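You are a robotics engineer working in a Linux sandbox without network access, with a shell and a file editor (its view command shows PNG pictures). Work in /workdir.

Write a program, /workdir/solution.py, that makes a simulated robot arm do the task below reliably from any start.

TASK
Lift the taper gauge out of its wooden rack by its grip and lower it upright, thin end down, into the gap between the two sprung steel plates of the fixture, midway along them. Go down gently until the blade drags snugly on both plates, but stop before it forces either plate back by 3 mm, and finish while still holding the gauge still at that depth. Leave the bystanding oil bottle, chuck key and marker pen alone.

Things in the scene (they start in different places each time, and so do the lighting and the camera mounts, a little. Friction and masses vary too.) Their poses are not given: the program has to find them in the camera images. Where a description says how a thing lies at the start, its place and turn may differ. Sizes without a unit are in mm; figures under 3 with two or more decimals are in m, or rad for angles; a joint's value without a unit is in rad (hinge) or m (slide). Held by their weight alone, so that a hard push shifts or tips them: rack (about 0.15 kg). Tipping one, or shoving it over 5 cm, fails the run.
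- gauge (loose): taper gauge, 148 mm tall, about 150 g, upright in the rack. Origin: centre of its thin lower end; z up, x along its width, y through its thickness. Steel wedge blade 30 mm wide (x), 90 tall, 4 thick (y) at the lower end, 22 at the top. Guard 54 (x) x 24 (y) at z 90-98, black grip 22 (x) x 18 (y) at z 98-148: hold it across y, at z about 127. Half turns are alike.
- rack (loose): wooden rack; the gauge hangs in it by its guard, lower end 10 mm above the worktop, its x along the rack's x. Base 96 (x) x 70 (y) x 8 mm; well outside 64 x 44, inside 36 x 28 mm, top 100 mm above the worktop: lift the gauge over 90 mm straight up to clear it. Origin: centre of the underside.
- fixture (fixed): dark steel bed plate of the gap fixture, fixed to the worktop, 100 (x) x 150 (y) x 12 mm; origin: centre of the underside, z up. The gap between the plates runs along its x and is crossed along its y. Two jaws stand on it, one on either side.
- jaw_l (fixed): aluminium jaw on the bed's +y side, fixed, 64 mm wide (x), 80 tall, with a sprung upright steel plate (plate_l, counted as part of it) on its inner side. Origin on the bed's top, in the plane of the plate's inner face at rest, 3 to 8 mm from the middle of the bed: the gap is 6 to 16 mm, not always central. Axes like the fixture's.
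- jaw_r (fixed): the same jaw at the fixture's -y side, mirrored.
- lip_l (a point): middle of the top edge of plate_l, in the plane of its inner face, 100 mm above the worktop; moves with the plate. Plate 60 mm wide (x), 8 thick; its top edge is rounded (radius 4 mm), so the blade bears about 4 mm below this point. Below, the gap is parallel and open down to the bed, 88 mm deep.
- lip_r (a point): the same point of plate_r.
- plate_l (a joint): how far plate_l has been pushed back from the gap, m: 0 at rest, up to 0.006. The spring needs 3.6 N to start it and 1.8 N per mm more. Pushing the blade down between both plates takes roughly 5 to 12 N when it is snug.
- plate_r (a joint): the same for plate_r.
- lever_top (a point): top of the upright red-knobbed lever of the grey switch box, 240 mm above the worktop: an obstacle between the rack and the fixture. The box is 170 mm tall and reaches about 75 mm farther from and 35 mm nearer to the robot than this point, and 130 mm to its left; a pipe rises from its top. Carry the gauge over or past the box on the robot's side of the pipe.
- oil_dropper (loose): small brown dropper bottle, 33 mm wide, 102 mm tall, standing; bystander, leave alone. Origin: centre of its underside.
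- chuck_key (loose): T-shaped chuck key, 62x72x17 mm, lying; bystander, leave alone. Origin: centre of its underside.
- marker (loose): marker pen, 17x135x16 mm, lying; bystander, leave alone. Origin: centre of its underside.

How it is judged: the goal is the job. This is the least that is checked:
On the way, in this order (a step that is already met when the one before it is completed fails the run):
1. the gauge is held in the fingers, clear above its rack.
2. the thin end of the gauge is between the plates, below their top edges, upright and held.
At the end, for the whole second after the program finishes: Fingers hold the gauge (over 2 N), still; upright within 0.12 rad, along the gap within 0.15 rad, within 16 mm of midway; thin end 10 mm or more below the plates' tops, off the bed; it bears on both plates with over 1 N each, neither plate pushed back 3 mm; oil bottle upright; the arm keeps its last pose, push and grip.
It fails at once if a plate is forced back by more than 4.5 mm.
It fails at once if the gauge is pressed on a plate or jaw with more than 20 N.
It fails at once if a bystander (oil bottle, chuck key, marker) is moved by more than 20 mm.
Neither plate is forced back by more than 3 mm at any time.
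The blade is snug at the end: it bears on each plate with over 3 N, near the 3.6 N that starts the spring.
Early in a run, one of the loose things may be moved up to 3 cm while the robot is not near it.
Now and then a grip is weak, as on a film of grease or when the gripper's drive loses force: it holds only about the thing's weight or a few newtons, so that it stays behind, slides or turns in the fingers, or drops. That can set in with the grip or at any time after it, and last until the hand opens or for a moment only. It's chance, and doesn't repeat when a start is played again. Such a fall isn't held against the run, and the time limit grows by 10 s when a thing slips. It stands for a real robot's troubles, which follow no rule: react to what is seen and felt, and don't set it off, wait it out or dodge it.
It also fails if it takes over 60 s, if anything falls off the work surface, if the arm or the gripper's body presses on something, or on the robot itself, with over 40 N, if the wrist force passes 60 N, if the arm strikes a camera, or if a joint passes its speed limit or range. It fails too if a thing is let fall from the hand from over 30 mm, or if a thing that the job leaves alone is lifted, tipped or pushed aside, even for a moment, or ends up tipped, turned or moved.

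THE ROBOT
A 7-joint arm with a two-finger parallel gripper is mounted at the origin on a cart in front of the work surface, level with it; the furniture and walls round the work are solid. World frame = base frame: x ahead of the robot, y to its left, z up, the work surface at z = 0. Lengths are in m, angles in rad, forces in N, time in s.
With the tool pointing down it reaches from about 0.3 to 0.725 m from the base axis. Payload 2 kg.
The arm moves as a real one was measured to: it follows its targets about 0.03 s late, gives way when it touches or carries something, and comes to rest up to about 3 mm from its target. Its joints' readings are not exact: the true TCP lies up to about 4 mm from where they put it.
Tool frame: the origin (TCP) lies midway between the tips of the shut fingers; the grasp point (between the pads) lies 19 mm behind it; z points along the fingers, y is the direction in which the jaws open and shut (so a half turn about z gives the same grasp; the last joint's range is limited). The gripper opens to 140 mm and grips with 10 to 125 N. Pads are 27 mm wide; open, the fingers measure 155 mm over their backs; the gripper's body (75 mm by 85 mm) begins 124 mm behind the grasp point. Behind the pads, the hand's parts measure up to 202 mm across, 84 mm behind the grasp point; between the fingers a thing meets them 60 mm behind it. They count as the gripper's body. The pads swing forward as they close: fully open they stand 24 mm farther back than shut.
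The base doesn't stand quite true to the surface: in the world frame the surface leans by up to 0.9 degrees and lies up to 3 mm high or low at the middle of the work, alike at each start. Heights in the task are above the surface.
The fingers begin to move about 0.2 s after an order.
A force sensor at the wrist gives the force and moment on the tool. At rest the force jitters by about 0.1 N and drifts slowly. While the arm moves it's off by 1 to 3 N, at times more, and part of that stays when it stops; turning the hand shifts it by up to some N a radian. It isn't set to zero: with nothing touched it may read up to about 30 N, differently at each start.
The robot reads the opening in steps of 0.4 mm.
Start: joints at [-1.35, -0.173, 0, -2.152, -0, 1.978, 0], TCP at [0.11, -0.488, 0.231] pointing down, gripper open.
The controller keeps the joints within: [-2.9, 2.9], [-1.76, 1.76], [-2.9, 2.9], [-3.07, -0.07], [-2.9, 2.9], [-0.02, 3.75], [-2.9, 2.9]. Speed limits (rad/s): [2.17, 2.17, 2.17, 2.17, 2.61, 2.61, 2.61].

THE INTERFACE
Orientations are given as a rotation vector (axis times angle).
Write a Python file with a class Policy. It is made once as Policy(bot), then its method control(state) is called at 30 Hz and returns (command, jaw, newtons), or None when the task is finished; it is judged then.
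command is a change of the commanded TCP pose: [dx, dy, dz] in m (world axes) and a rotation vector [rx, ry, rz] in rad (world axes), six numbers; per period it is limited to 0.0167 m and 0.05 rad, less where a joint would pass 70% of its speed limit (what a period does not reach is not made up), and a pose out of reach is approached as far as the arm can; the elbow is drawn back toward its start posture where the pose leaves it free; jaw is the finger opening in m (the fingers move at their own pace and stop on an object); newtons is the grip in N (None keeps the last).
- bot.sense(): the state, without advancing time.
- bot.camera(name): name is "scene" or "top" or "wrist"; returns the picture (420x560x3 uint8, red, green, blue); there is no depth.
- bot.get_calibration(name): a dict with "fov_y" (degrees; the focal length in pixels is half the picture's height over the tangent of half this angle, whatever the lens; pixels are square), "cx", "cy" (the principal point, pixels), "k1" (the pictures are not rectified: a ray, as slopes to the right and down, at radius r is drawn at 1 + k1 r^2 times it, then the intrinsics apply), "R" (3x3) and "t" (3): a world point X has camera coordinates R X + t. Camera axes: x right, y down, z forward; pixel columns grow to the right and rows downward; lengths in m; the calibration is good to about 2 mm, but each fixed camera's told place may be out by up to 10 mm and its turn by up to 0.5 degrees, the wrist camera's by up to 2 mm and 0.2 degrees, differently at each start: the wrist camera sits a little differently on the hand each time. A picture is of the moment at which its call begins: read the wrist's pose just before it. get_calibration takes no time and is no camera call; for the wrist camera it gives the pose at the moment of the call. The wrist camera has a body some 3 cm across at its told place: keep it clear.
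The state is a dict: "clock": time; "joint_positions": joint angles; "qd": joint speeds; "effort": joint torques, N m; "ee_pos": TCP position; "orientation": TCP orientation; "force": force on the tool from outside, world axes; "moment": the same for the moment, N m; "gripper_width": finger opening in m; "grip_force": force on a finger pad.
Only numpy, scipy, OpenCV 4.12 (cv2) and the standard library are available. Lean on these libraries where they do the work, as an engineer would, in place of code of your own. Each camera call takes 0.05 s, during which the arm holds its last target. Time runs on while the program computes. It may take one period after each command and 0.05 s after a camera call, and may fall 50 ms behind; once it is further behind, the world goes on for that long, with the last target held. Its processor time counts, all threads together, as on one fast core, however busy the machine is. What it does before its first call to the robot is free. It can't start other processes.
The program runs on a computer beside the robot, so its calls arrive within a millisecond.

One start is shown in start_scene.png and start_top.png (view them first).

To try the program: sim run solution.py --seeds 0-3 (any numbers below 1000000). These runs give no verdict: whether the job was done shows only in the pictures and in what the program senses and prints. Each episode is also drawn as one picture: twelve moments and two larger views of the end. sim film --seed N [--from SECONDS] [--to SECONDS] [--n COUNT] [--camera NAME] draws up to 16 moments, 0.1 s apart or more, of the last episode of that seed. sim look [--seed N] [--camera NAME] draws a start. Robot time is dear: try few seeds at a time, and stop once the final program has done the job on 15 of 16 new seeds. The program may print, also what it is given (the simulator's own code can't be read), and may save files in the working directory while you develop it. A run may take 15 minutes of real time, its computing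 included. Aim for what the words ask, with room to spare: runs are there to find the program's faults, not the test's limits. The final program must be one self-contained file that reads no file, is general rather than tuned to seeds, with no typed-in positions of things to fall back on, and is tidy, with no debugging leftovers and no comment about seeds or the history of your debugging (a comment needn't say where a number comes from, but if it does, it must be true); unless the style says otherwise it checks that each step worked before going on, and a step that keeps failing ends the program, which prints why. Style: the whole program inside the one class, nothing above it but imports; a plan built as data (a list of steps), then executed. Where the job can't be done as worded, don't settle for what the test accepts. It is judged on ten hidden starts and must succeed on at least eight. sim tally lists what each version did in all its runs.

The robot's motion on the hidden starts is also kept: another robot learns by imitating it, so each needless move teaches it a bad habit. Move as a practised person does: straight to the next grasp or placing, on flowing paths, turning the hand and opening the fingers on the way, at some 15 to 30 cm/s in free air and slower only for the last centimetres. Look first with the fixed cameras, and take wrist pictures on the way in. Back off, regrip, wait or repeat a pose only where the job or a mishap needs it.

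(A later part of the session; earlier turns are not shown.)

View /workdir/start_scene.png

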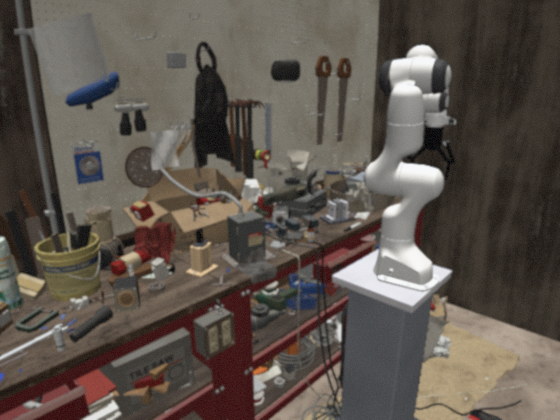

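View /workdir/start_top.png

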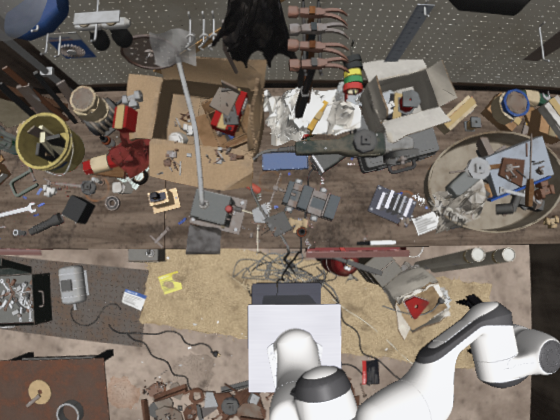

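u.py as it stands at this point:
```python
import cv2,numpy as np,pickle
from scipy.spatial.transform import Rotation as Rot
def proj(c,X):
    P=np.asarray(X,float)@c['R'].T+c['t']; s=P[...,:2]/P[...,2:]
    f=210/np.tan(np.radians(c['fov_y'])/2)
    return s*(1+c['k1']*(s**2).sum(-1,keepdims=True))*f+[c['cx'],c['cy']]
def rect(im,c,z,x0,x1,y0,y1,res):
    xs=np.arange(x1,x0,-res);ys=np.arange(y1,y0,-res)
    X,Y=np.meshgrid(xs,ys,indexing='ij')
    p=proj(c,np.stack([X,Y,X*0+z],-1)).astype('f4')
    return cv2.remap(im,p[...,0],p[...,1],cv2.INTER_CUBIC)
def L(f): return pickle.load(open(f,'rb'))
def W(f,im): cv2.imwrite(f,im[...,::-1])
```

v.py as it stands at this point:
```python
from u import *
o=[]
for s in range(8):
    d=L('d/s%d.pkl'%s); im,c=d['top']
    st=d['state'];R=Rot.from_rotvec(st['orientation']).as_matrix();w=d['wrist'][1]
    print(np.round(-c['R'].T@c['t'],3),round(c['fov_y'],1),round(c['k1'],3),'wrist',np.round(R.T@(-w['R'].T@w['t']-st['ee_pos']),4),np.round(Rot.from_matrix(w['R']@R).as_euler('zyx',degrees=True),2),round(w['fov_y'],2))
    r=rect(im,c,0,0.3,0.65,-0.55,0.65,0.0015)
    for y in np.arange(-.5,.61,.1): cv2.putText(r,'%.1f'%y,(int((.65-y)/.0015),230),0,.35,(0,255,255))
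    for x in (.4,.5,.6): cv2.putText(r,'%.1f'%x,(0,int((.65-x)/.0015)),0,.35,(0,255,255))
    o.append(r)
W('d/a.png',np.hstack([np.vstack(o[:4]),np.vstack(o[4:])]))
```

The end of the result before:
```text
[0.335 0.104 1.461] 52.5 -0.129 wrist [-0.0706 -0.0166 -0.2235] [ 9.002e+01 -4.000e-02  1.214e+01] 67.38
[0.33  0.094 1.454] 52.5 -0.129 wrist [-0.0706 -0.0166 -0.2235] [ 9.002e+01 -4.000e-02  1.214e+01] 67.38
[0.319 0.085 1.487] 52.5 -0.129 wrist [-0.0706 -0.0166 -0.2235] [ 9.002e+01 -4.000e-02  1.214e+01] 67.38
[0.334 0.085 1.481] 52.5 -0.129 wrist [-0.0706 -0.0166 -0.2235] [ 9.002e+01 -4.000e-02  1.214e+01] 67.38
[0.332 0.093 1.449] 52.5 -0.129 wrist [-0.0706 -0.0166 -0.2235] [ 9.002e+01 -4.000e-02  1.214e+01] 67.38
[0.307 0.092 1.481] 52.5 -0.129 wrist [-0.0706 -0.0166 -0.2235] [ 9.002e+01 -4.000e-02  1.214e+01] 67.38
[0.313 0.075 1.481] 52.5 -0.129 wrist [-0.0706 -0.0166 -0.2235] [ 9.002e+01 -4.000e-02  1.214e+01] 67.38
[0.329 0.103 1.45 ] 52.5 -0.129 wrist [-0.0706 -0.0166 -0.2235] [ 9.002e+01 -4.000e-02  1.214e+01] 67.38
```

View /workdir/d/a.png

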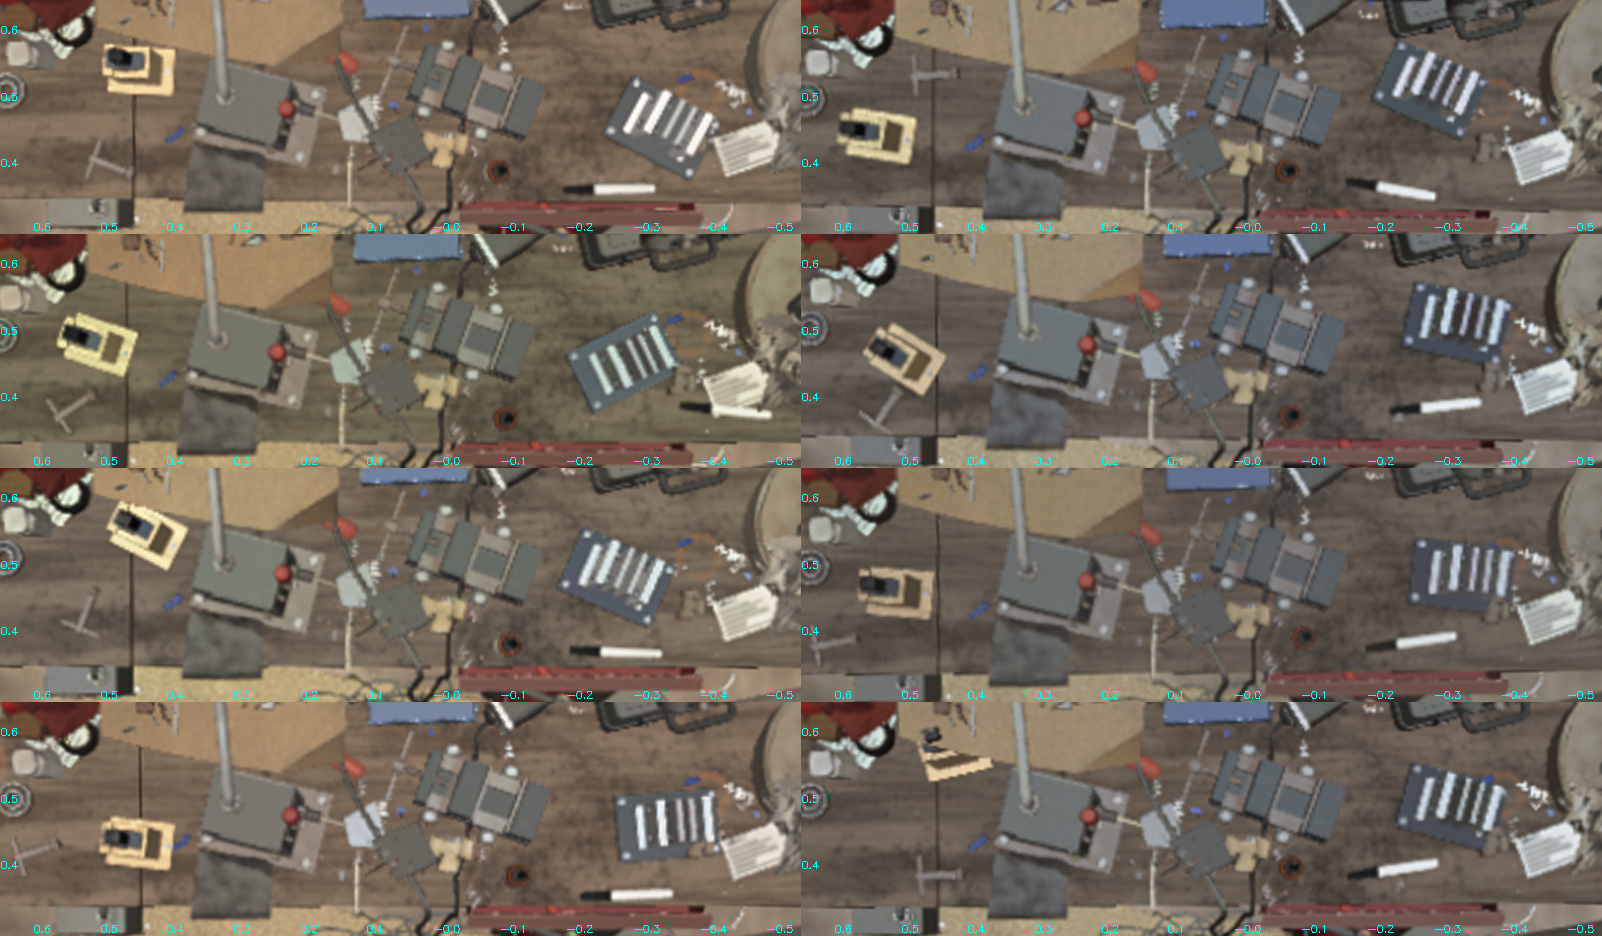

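```bash
cd /workdir; mkdir -p lk; for s in $(seq 8 47); do f=$(sim look --seed $s --camera top | awk '{print $2}'); mv $f lk/t$s.png; done
cat > v.py <<'E'
from u import *
o=[]
for s in range(8,48):
    im=cv2.imread('lk/t%d.png'%s)
    r=cv2.resize(np.hstack([im[165:250,115:215],im[165:250,340:440]]),None,fx=1.6,fy=1.6,interpolation=cv2.INTER_CUBIC)
    cv2.putText(r,str(s),(0,130),0,.5,(0,255,255)); o.append(r)
cv2.imwrite('d/a.png',np.vstack([np.hstack(o[i:i+5]) for i in range(0,40,5)]))
d=L('d/s7.pkl')
o=[]
for n in ('top','scene'):
    im,c=d[n];u,v=proj(c,[.56,.43,.07]).astype(int)
    o.append(cv2.resize(im[v-40:v+40,u-40:u+40],None,fx=8,fy=8,interpolation=cv2.INTER_CUBIC))
W('d/b.png',np.hstack(o))
E
python3 v.py
```

View /workdir/d/a.png

View /workdir/d/b.png

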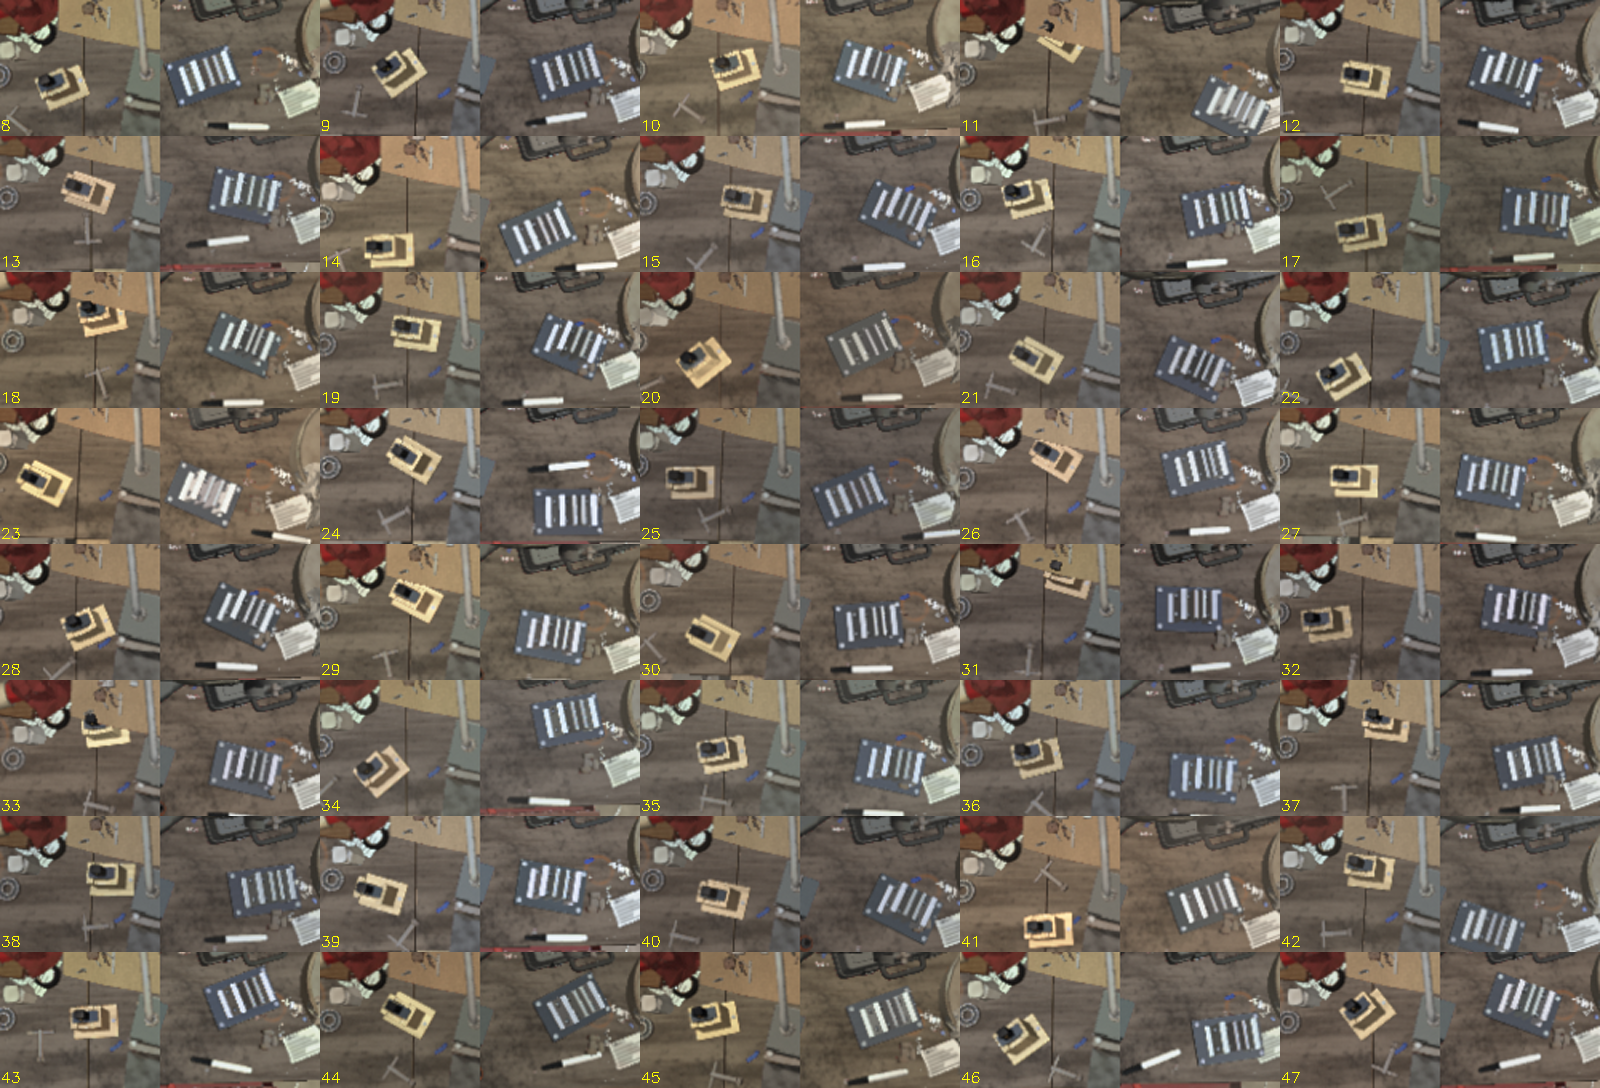

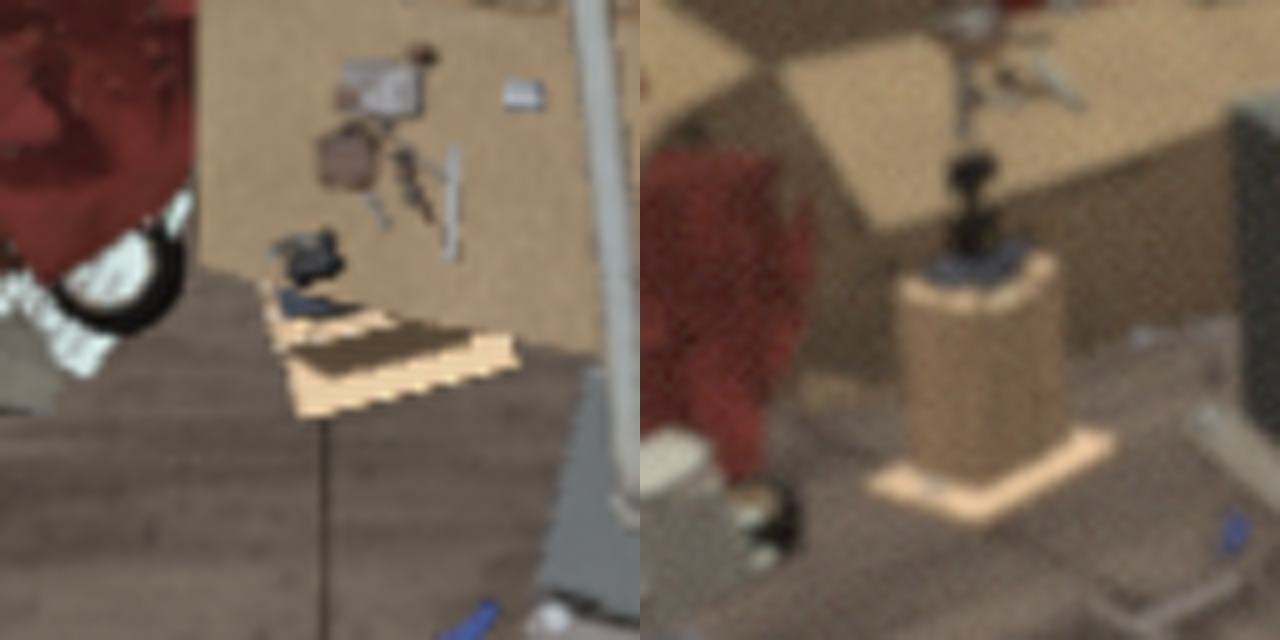

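```bash
cd /workdir; cat > p1.tmpl <<'E'
import numpy as np, pickle, os, time
from scipy.spatial.transform import Rotation as Rot
class Policy:
    def __init__(s,bot):
        s.bot=bot; s.st=bot.sense(); s.p=s.st['ee_pos'].copy(); s.R=Rot.from_rotvec(s.st['orientation']); s.g=s.run(); s.pics=[]; s.log=[]
    def go(s,p,yaw,v=0.25):
        p0=s.p.copy();R0=s.R;R1=Rot.from_euler('xz',[180,yaw],degrees=True);rv=(R1*R0.inv()).as_rotvec()
        n=int(30*max(np.linalg.norm(p-p0)/v*1.5,np.linalg.norm(rv)*1.5,.4))
        for i in range(1,n+9):
            t=min(i/n,1);a=t*t*(3-2*t);q=p0+a*(p-p0);R=Rot.from_rotvec(a*rv)*R0
            c=np.r_[q-s.p,(R*s.R.inv()).as_rotvec()];s.p=q;s.R=R
            yield c,0.06,40
    def pic(s,n='wrist'):
        st=s.bot.sense();c=s.bot.get_calibration(n);s.pics.append((s.bot.camera(n),c,st))
    def run(s):
        for p,y in WP:
            yield from s.go(np.array(p),y); s.pic()
        pickle.dump((s.pics,s.log),open('d/OUT.pkl','wb'))
    def control(s,st):
        s.st=st; s.log.append((st,s.p.copy())); return next(s.g,None)
E
sed 's/WP/[([.45,-.31,.30],-28),([.45,-.31,.2],-28),([.45,-.31,.15],-28),([.45,-.27,.16],40),([.38,-.1,.30],0),([.38,.3,.31],60),([.53,.44,.30],88),([.53,.44,.21],88)]/;s/OUT/e0/' p1.tmpl > p1.py; sim run p1.py --seeds 0
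sed 's/WP/[([.45,-.29,.30],-18),([.38,.3,.31],60),([.52,.40,.30],100),([.57,.43,.27],105),([.57,.43,.21],105)]/;s/OUT/e7/' p1.tmpl > p1.py; sim run p1.py --seeds 7
cat > v.py <<'E'
from u import *
P=L('d/e0.pkl')[0]+L('d/e7.pkl')[0][1:]
W('d/a.png',np.vstack([np.hstack([p[0] for p in P[i:i+3]]) for i in range(0,12,3)]))
E
python3 v.py
```

View /workdir/d/a.png

```text
seed 0: ran (14.4 s)
  peaks (forces smoothed over 0.04 s; joint_speed as a share of its limit): {'wrist_N': 3.33, 'joint_speed': 0.52}
seed 0 drawn, picture: /workdir/pics/film_9_0.png
1 run
seed 7: ran (10.62 s)
  peaks (forces smoothed over 0.04 s; joint_speed as a share of its limit): {'wrist_N': 4.62, 'joint_speed': 0.56}
seed 7 drawn, picture: /workdir/pics/film_10_7.png
1 run
```

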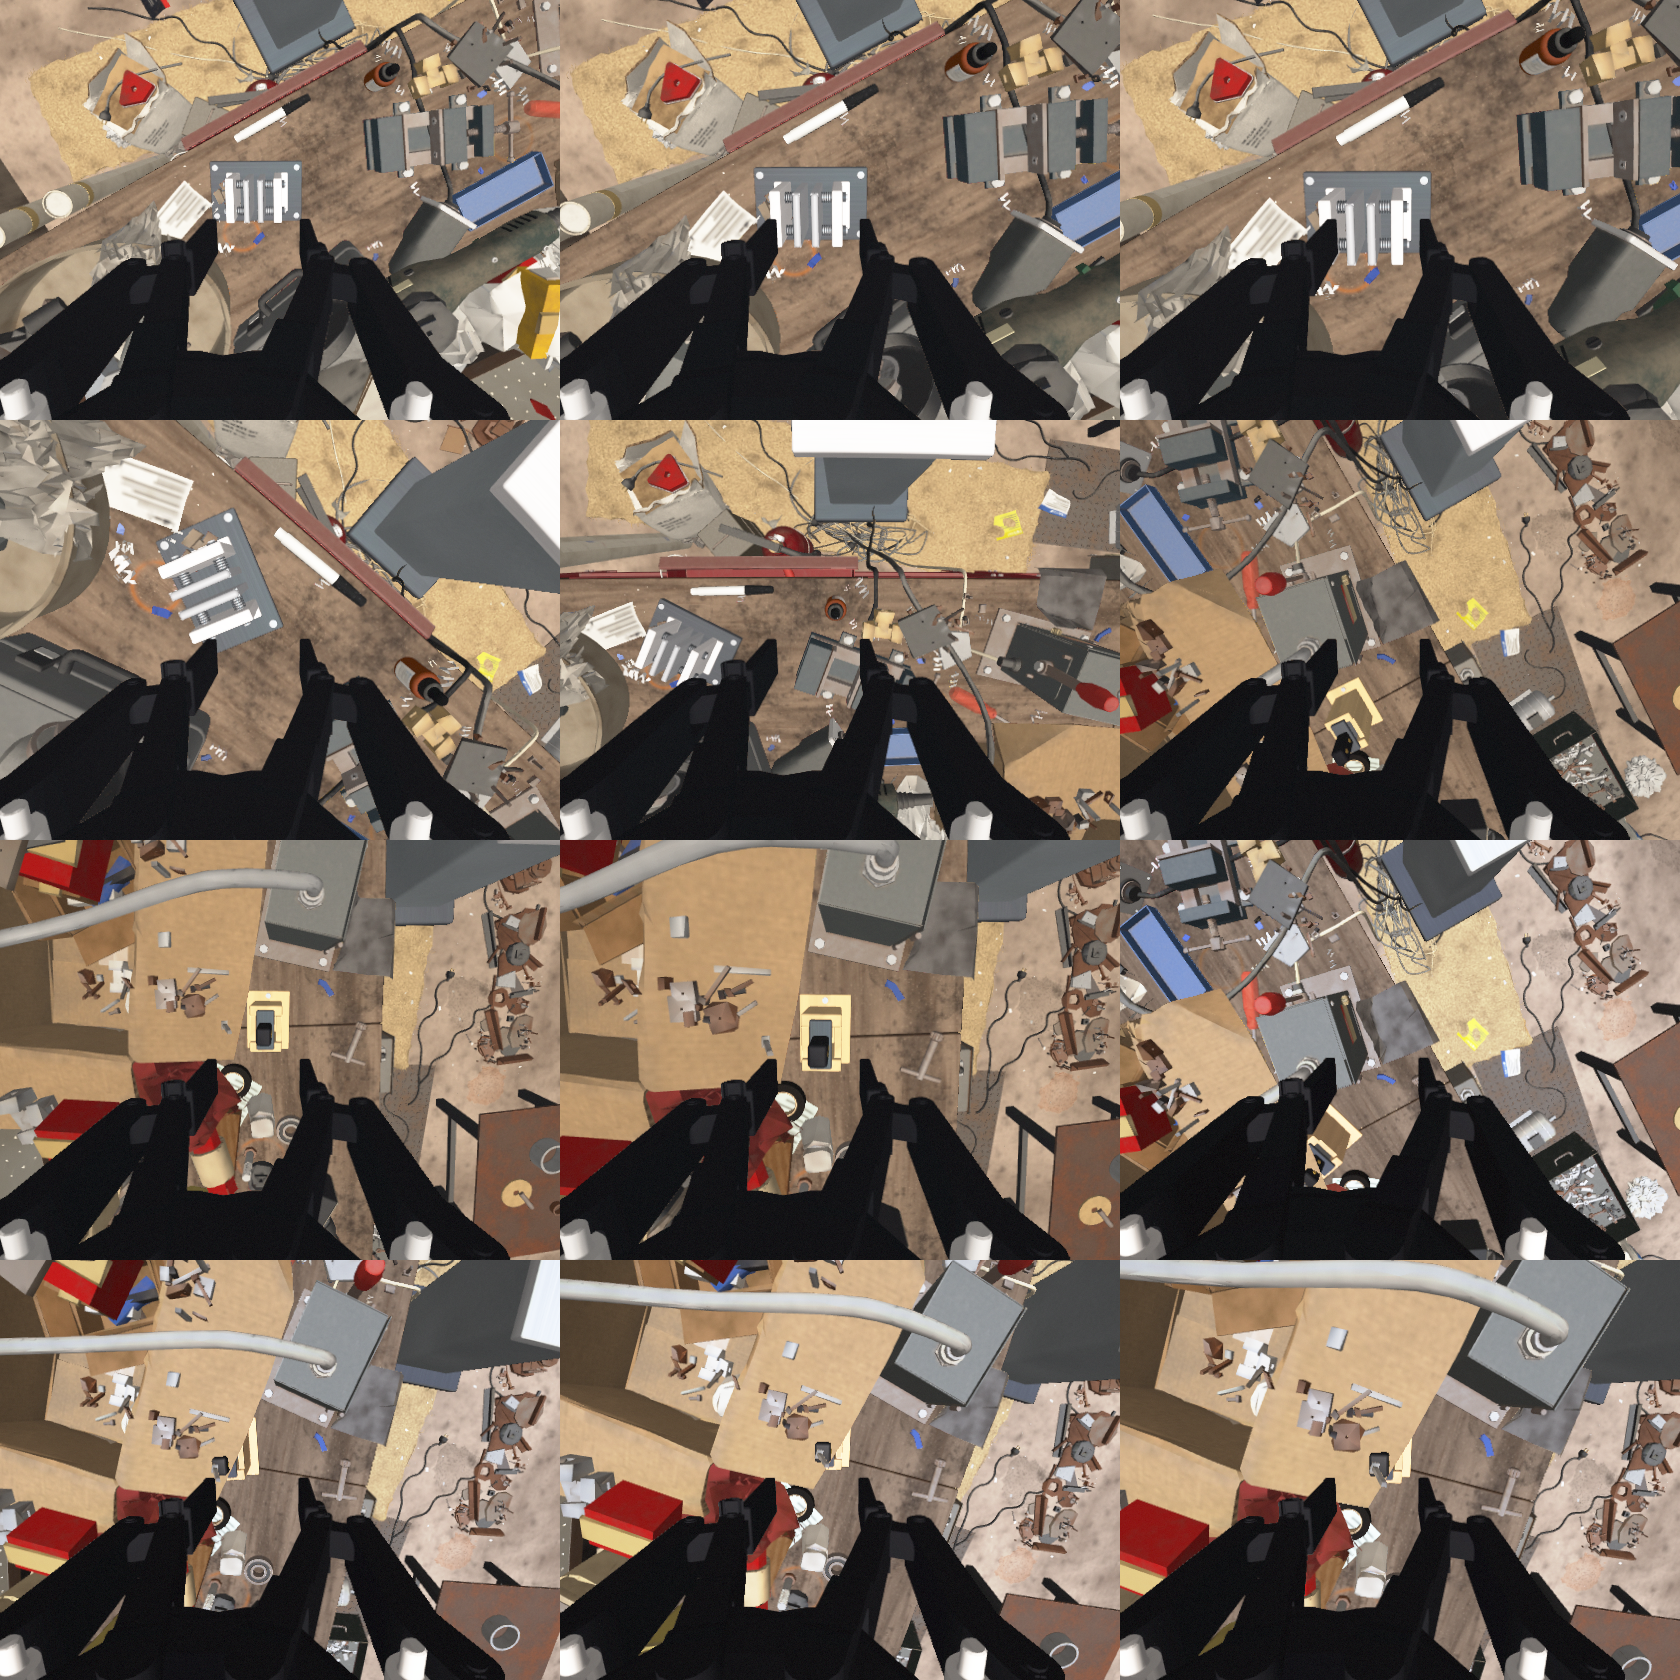

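```bash
cd /workdir; cat > v.py <<'E'
from u import *
A=L('d/e0.pkl')[0];B=L('d/e7.pkl')[0]
def crop(p,X,h,S=750):
    u,v=proj(p[1],X).astype(int); return cv2.resize(cv2.getRectSubPix(p[0],(2*h,2*h),(float(u)+.5,float(v)+.5)),(S,S),interpolation=cv2.INTER_CUBIC)
F=[.45,-.31,.06]
W('d/a.png',np.vstack([np.hstack([crop(A[0],F,55),crop(A[2],F,75)]),np.hstack([crop(A[3],F,85),crop(A[4],F,60)])]))
G=[.535,.445,.1];H=[.575,.43,.12]
W('d/b.png',np.vstack([np.hstack([crop(A[5],G,55,520),crop(A[6],G,40,520),crop(A[7],G,50,520)]),np.hstack([crop(B[2],H,40,520),crop(B[3],H,40,520),crop(B[4],H,50,520)])]))
lg=L('d/e0.pkl')[1]
for st,p in lg[::5]: print('%.2f'%st['clock'],np.round((st['ee_pos']-p)*1e3,1),np.round(st['force'],2),np.round(st['moment'],3),st['gripper_width'])
E
python3 v.py
```

View /workdir/d/a.png

View /workdir/d/b.png

```text
0.00 [0. 0. 0.] [ 2.54  4.63 -7.73] [ 0.16  -0.012  0.044] 0.140049
0.17 [-2.8 -2.1 -0.9] [ 1.39  4.83 -7.28] [0.13  0.128 0.042] 0.140049
0.33 [-3.2 -4.3 -0.9] [ 1.05  4.72 -7.76] [0.098 0.07  0.03 ] 0.10932599999999999
0.50 [-4.1 -4.2 -0.8] [ 0.94  4.6  -7.46] [0.118 0.081 0.038] 0.06783
0.67 [-4.6 -4.6 -1.1] [ 0.28  5.25 -7.24] [0.119 0.107 0.033] 0.05985
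0.83 [-5.  -4.3 -1.8] [-1.93  3.8  -7.61] [0.127 0.12  0.044] 0.05985
1.00 [-5.3 -4.2 -2. ] [-0.49  4.83 -8.97] [0.112 0.136 0.037] 0.05985
1.17 [-5.8 -3.5 -1.4] [-0.95  4.34 -8.78] [0.121 0.174 0.04 ] 0.05985
1.33 [-5.7 -3.2 -1.5] [-3.9   4.67 -8.42] [0.088 0.177 0.037] 0.05985
1.50 [-5.1 -3.2 -1.8] [-2.3   5.39 -8.03] [0.072 0.182 0.038] 0.05985
1.67 [-4.  -2.1 -1.5] [-2.52  3.09 -7.66] [0.069 0.207 0.046] 0.05985
1.83 [-3.  -1.5 -1.5] [-3.8   3.81 -7.88] [0.033 0.206 0.053] 0.05985
2.00 [-2.  -1.  -1.3] [-3.94  3.1  -7.67] [0.031 0.207 0.058] 0.05985
2.17 [-0.7 -0.5 -0.9] [-4.68  3.31 -8.25] [0.026 0.195 0.055] 0.05985
2.33 [ 1.   0.3 -0.5] [-3.97  4.02 -7.84] [0.042 0.176 0.06 ] 0.05985
2.50 [ 0.2 -0.8 -0.3] [-5.11  2.56 -7.99] [-0.046  0.287  0.049] 0.05985
2.72 [ 0.4 -0.1  3.2] [-4.19  3.62 -7.15] [-0.032  0.189  0.056] 0.05985
2.88 [-1.3  0.8 12.3] [-4.73  1.5  -5.05] [-0.016  0.262  0.048] 0.05985
3.05 [-0.7  0.5  4.1] [-4.91  1.6  -7.86] [-0.03   0.241  0.05 ] 0.05985
3.22 [-0.4 -0.1 -2.8] [-5.08  2.15 -9.67] [-0.021  0.27   0.056] 0.05985
3.38 [ 1.1 -1.2 -0.2] [-4.77  2.54 -7.53] [-0.048  0.211  0.056] 0.05985
3.60 [-0.  -0.4  3.5] [-5.28  3.03 -7.18] [-0.042  0.224  0.056] 0.05985
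3.77 [-1.3  0.9  9.5] [-4.67  2.3  -5.77] [-0.023  0.265  0.05 ] 0.05985
3.93 [-0.4  0.1 -4.5] [ -5.58   3.48 -12.25] [-0.016  0.281  0.057] 0.05985
4.10 [ 1.2 -1.6  0. ] [-4.4   2.29 -6.81] [-0.056  0.207  0.05 ] 0.05985
4.32 [-0.4 -0.5  0.2] [-4.64  2.93 -8.39] [-0.038  0.26   0.034] 0.05985
4.48 [ 0.5 -1.  -0.3] [-5.31  3.05 -8.27] [-0.024  0.291  0.046] 0.05985
4.65 [ 1.3 -1.7 -0.4] [-5.17  1.72 -8.37] [-0.098  0.281  0.046] 0.05985
4.82 [ 1.1 -2.  -0.4] [-6.33  0.72 -8.34] [-0.131  0.291  0.046] 0.05985
4.98 [ 1.  -2.3 -0.5] [-6.12 -0.45 -7.35] [-0.194  0.307  0.055] 0.05985
5.15 [ 0.8 -2.6 -0.4] [-9.77 -2.26 -9.22] [-0.24   0.31   0.058] 0.05985
5.32 [ 0.6 -2.8 -0.4] [-7.6  -3.11 -9.27] [-0.294  0.29   0.064] 0.05985
5.48 [ 0.5 -2.9 -0.4] [-8.52 -5.04 -7.79] [-0.343  0.273  0.073] 0.05985
5.65 [ 0.5 -2.7 -0.3] [-8.71 -5.34 -7.21] [-0.382  0.249  0.092] 0.05985
5.82 [ 0.4 -2.5 -0.3] [-7.76 -6.36 -7.65] [-0.404  0.243  0.098] 0.05985
5.98 [ 0.4 -2.3 -0.2] [-7.57 -6.44 -7.45] [-0.406  0.217  0.102] 0.05985
6.15 [ 0.2 -2.3 -0.2] [-7.58 -6.56 -8.07] [-0.431  0.218  0.088] 0.05985
6.37 [ 0.4 -2.5 -0.4] [-7.66 -6.54 -8.1 ] [-0.422  0.207  0.09 ] 0.05985
6.53 [ 2.2 -6.8 -4.3] [-8.63 -8.65 -8.85] [-0.577  0.178  0.095] 0.05985
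6.70 [ 3.1 -7.3 -3.4] [-5.29 -6.35 -6.93] [-0.441  0.197  0.099] 0.05985
6.87 [ 3.2 -7.7 -3.5] [-7.61 -4.9  -6.13] [-0.388  0.259  0.096] 0.05985
7.03 [ 3.3 -7.8 -3.6] [-6.76 -5.26 -7.36] [-0.334  0.262  0.083] 0.05985
7.20 [ 2.7 -6.9 -2.7] [-8.71 -2.3  -7.34] [-0.24   0.289  0.083] 0.05985
7.37 [ 2.  -5.8 -2. ] [-7.08 -0.84 -7.16] [-0.179  0.315  0.074] 0.05985
7.53 [ 0.7 -3.9 -1.5] [-7.5   0.59 -7.75] [-0.116  0.341  0.072] 0.05985
7.70 [-0.3 -1.4  0.5] [-7.82  0.53 -7.56] [-0.101  0.348  0.057] 0.05985
7.87 [-0.4 -0.7  0.1] [-7.03 -0.62 -7.71] [-0.2    0.289  0.068] 0.05985
8.08 [-0.5 -1.1  0.1] [-6.96 -0.36 -7.75] [-0.219  0.285  0.06 ] 0.05985
8.25 [ 1. -4. -0.] [-7.18 -2.5  -7.68] [-0.33   0.293  0.067] 0.05985
8.42 [ 1.2 -5.3 -0.2] [-8.1  -1.9  -7.32] [-0.278  0.304  0.064] 0.05985
8.58 [ 0.6 -7.   0.3] [-7.73 -2.15 -9.11] [-0.305  0.305  0.057] 0.05985
8.75 [ 0.8 -7.5 -0.1] [-6.23 -2.45 -7.39] [-0.318  0.281  0.061] 0.05985
8.92 [ 0.4 -7.9 -0.6] [-8.88 -3.64 -6.63] [-0.349  0.287  0.064] 0.05985
9.08 [-0.8 -8.3 -0.6] [-9.99 -5.8  -6.69] [-0.377  0.299  0.079] 0.05985
9.25 [-1.5 -8.4 -0.6] [-7.71 -5.59 -7.59] [-0.398  0.244  0.081] 0.05985
9.42 [-1.5 -8.4 -0.6] [-7.65 -6.58 -6.5 ] [-0.436  0.216  0.087] 0.05985
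9.58 [-1.9 -7.4 -0.7] [-6.67 -7.04 -7.79] [-0.439  0.219  0.087] 0.05985
9.75 [-2.  -6.1 -0.8] [-7.31 -8.54 -7.88] [-0.47   0.176  0.098] 0.05985
9.92 [-2.  -5.3 -0.8] [-7.15 -7.27 -8.97] [-0.459  0.152  0.105] 0.05985
10.08 [-1.8 -4.3 -0.7] [-6.17 -7.65 -7.92] [-0.453  0.128  0.105] 0.05985
10.25 [-1.6 -2.7 -0.6] [-7.74 -8.26 -7.69] [-0.449  0.117  0.111] 0.05985
10.42 [-1.2 -1.  -0.4] [-6.5  -8.43 -7.49] [-0.438  0.121  0.121] 0.05985
10.58 [-0.4 -1.9  0.3] [-6.18 -9.56 -7.61] [-0.552  0.09   0.109] 0.05985
10.80 [-2.2 -2.6  0.1] [-7.07 -9.98 -7.75] [-0.562  0.173  0.107] 0.05985
10.97 [-6.6 -6.1  0.8] [ -6.71 -10.14  -7.89] [-0.631  0.232  0.101] 0.05985
11.13 [-6.8 -6.3 -1. ] [ -6.67 -11.38  -7.51] [-0.601  0.132  0.102] 0.05985
11.30 [-6.1 -5.9 -1.7] [ -6.27 -12.28  -7.03] [-0.575  0.062  0.101] 0.05985
11.47 [-6.1 -5.6 -1.9] [ -4.49 -11.92 -10.18] [-0.557  0.012  0.103] 0.05985
11.63 [-4.6 -4.6 -2.6] [ -3.43 -12.51  -5.97] [-0.532 -0.076  0.113] 0.05985
11.80 [-2.4 -2.6 -2.5] [ -2.77 -11.32  -7.59] [-0.489 -0.149  0.113] 0.05985
11.97 [ 1.  -0.  -2.1] [ -1.93 -11.18  -8.49] [-0.459 -0.159  0.123] 0.05985
12.13 [ 1.2 -1.4  0.4] [ -3.03 -12.17  -7.72] [-0.572 -0.041  0.116] 0.05985
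12.35 [ 0.1 -2.1  5.9] [ -2.69 -11.5   -5.64] [-0.569 -0.024  0.126] 0.05985
12.52 [-0.  -2.   9.9] [ -3.67 -10.12  -6.86] [-0.583 -0.039  0.124] 0.05985
12.68 [ 0.7 -1.9  0.8] [ -3.55 -12.95 -10.22] [-0.576 -0.073  0.124] 0.05985
12.85 [ 1.1 -1.7 -4.5] [ -3.21 -11.89  -9.17] [-0.567 -0.048  0.113] 0.05985
13.02 [ 0.6 -1.7  1.6] [ -2.7  -12.7   -6.96] [-0.601 -0.016  0.121] 0.05985
```

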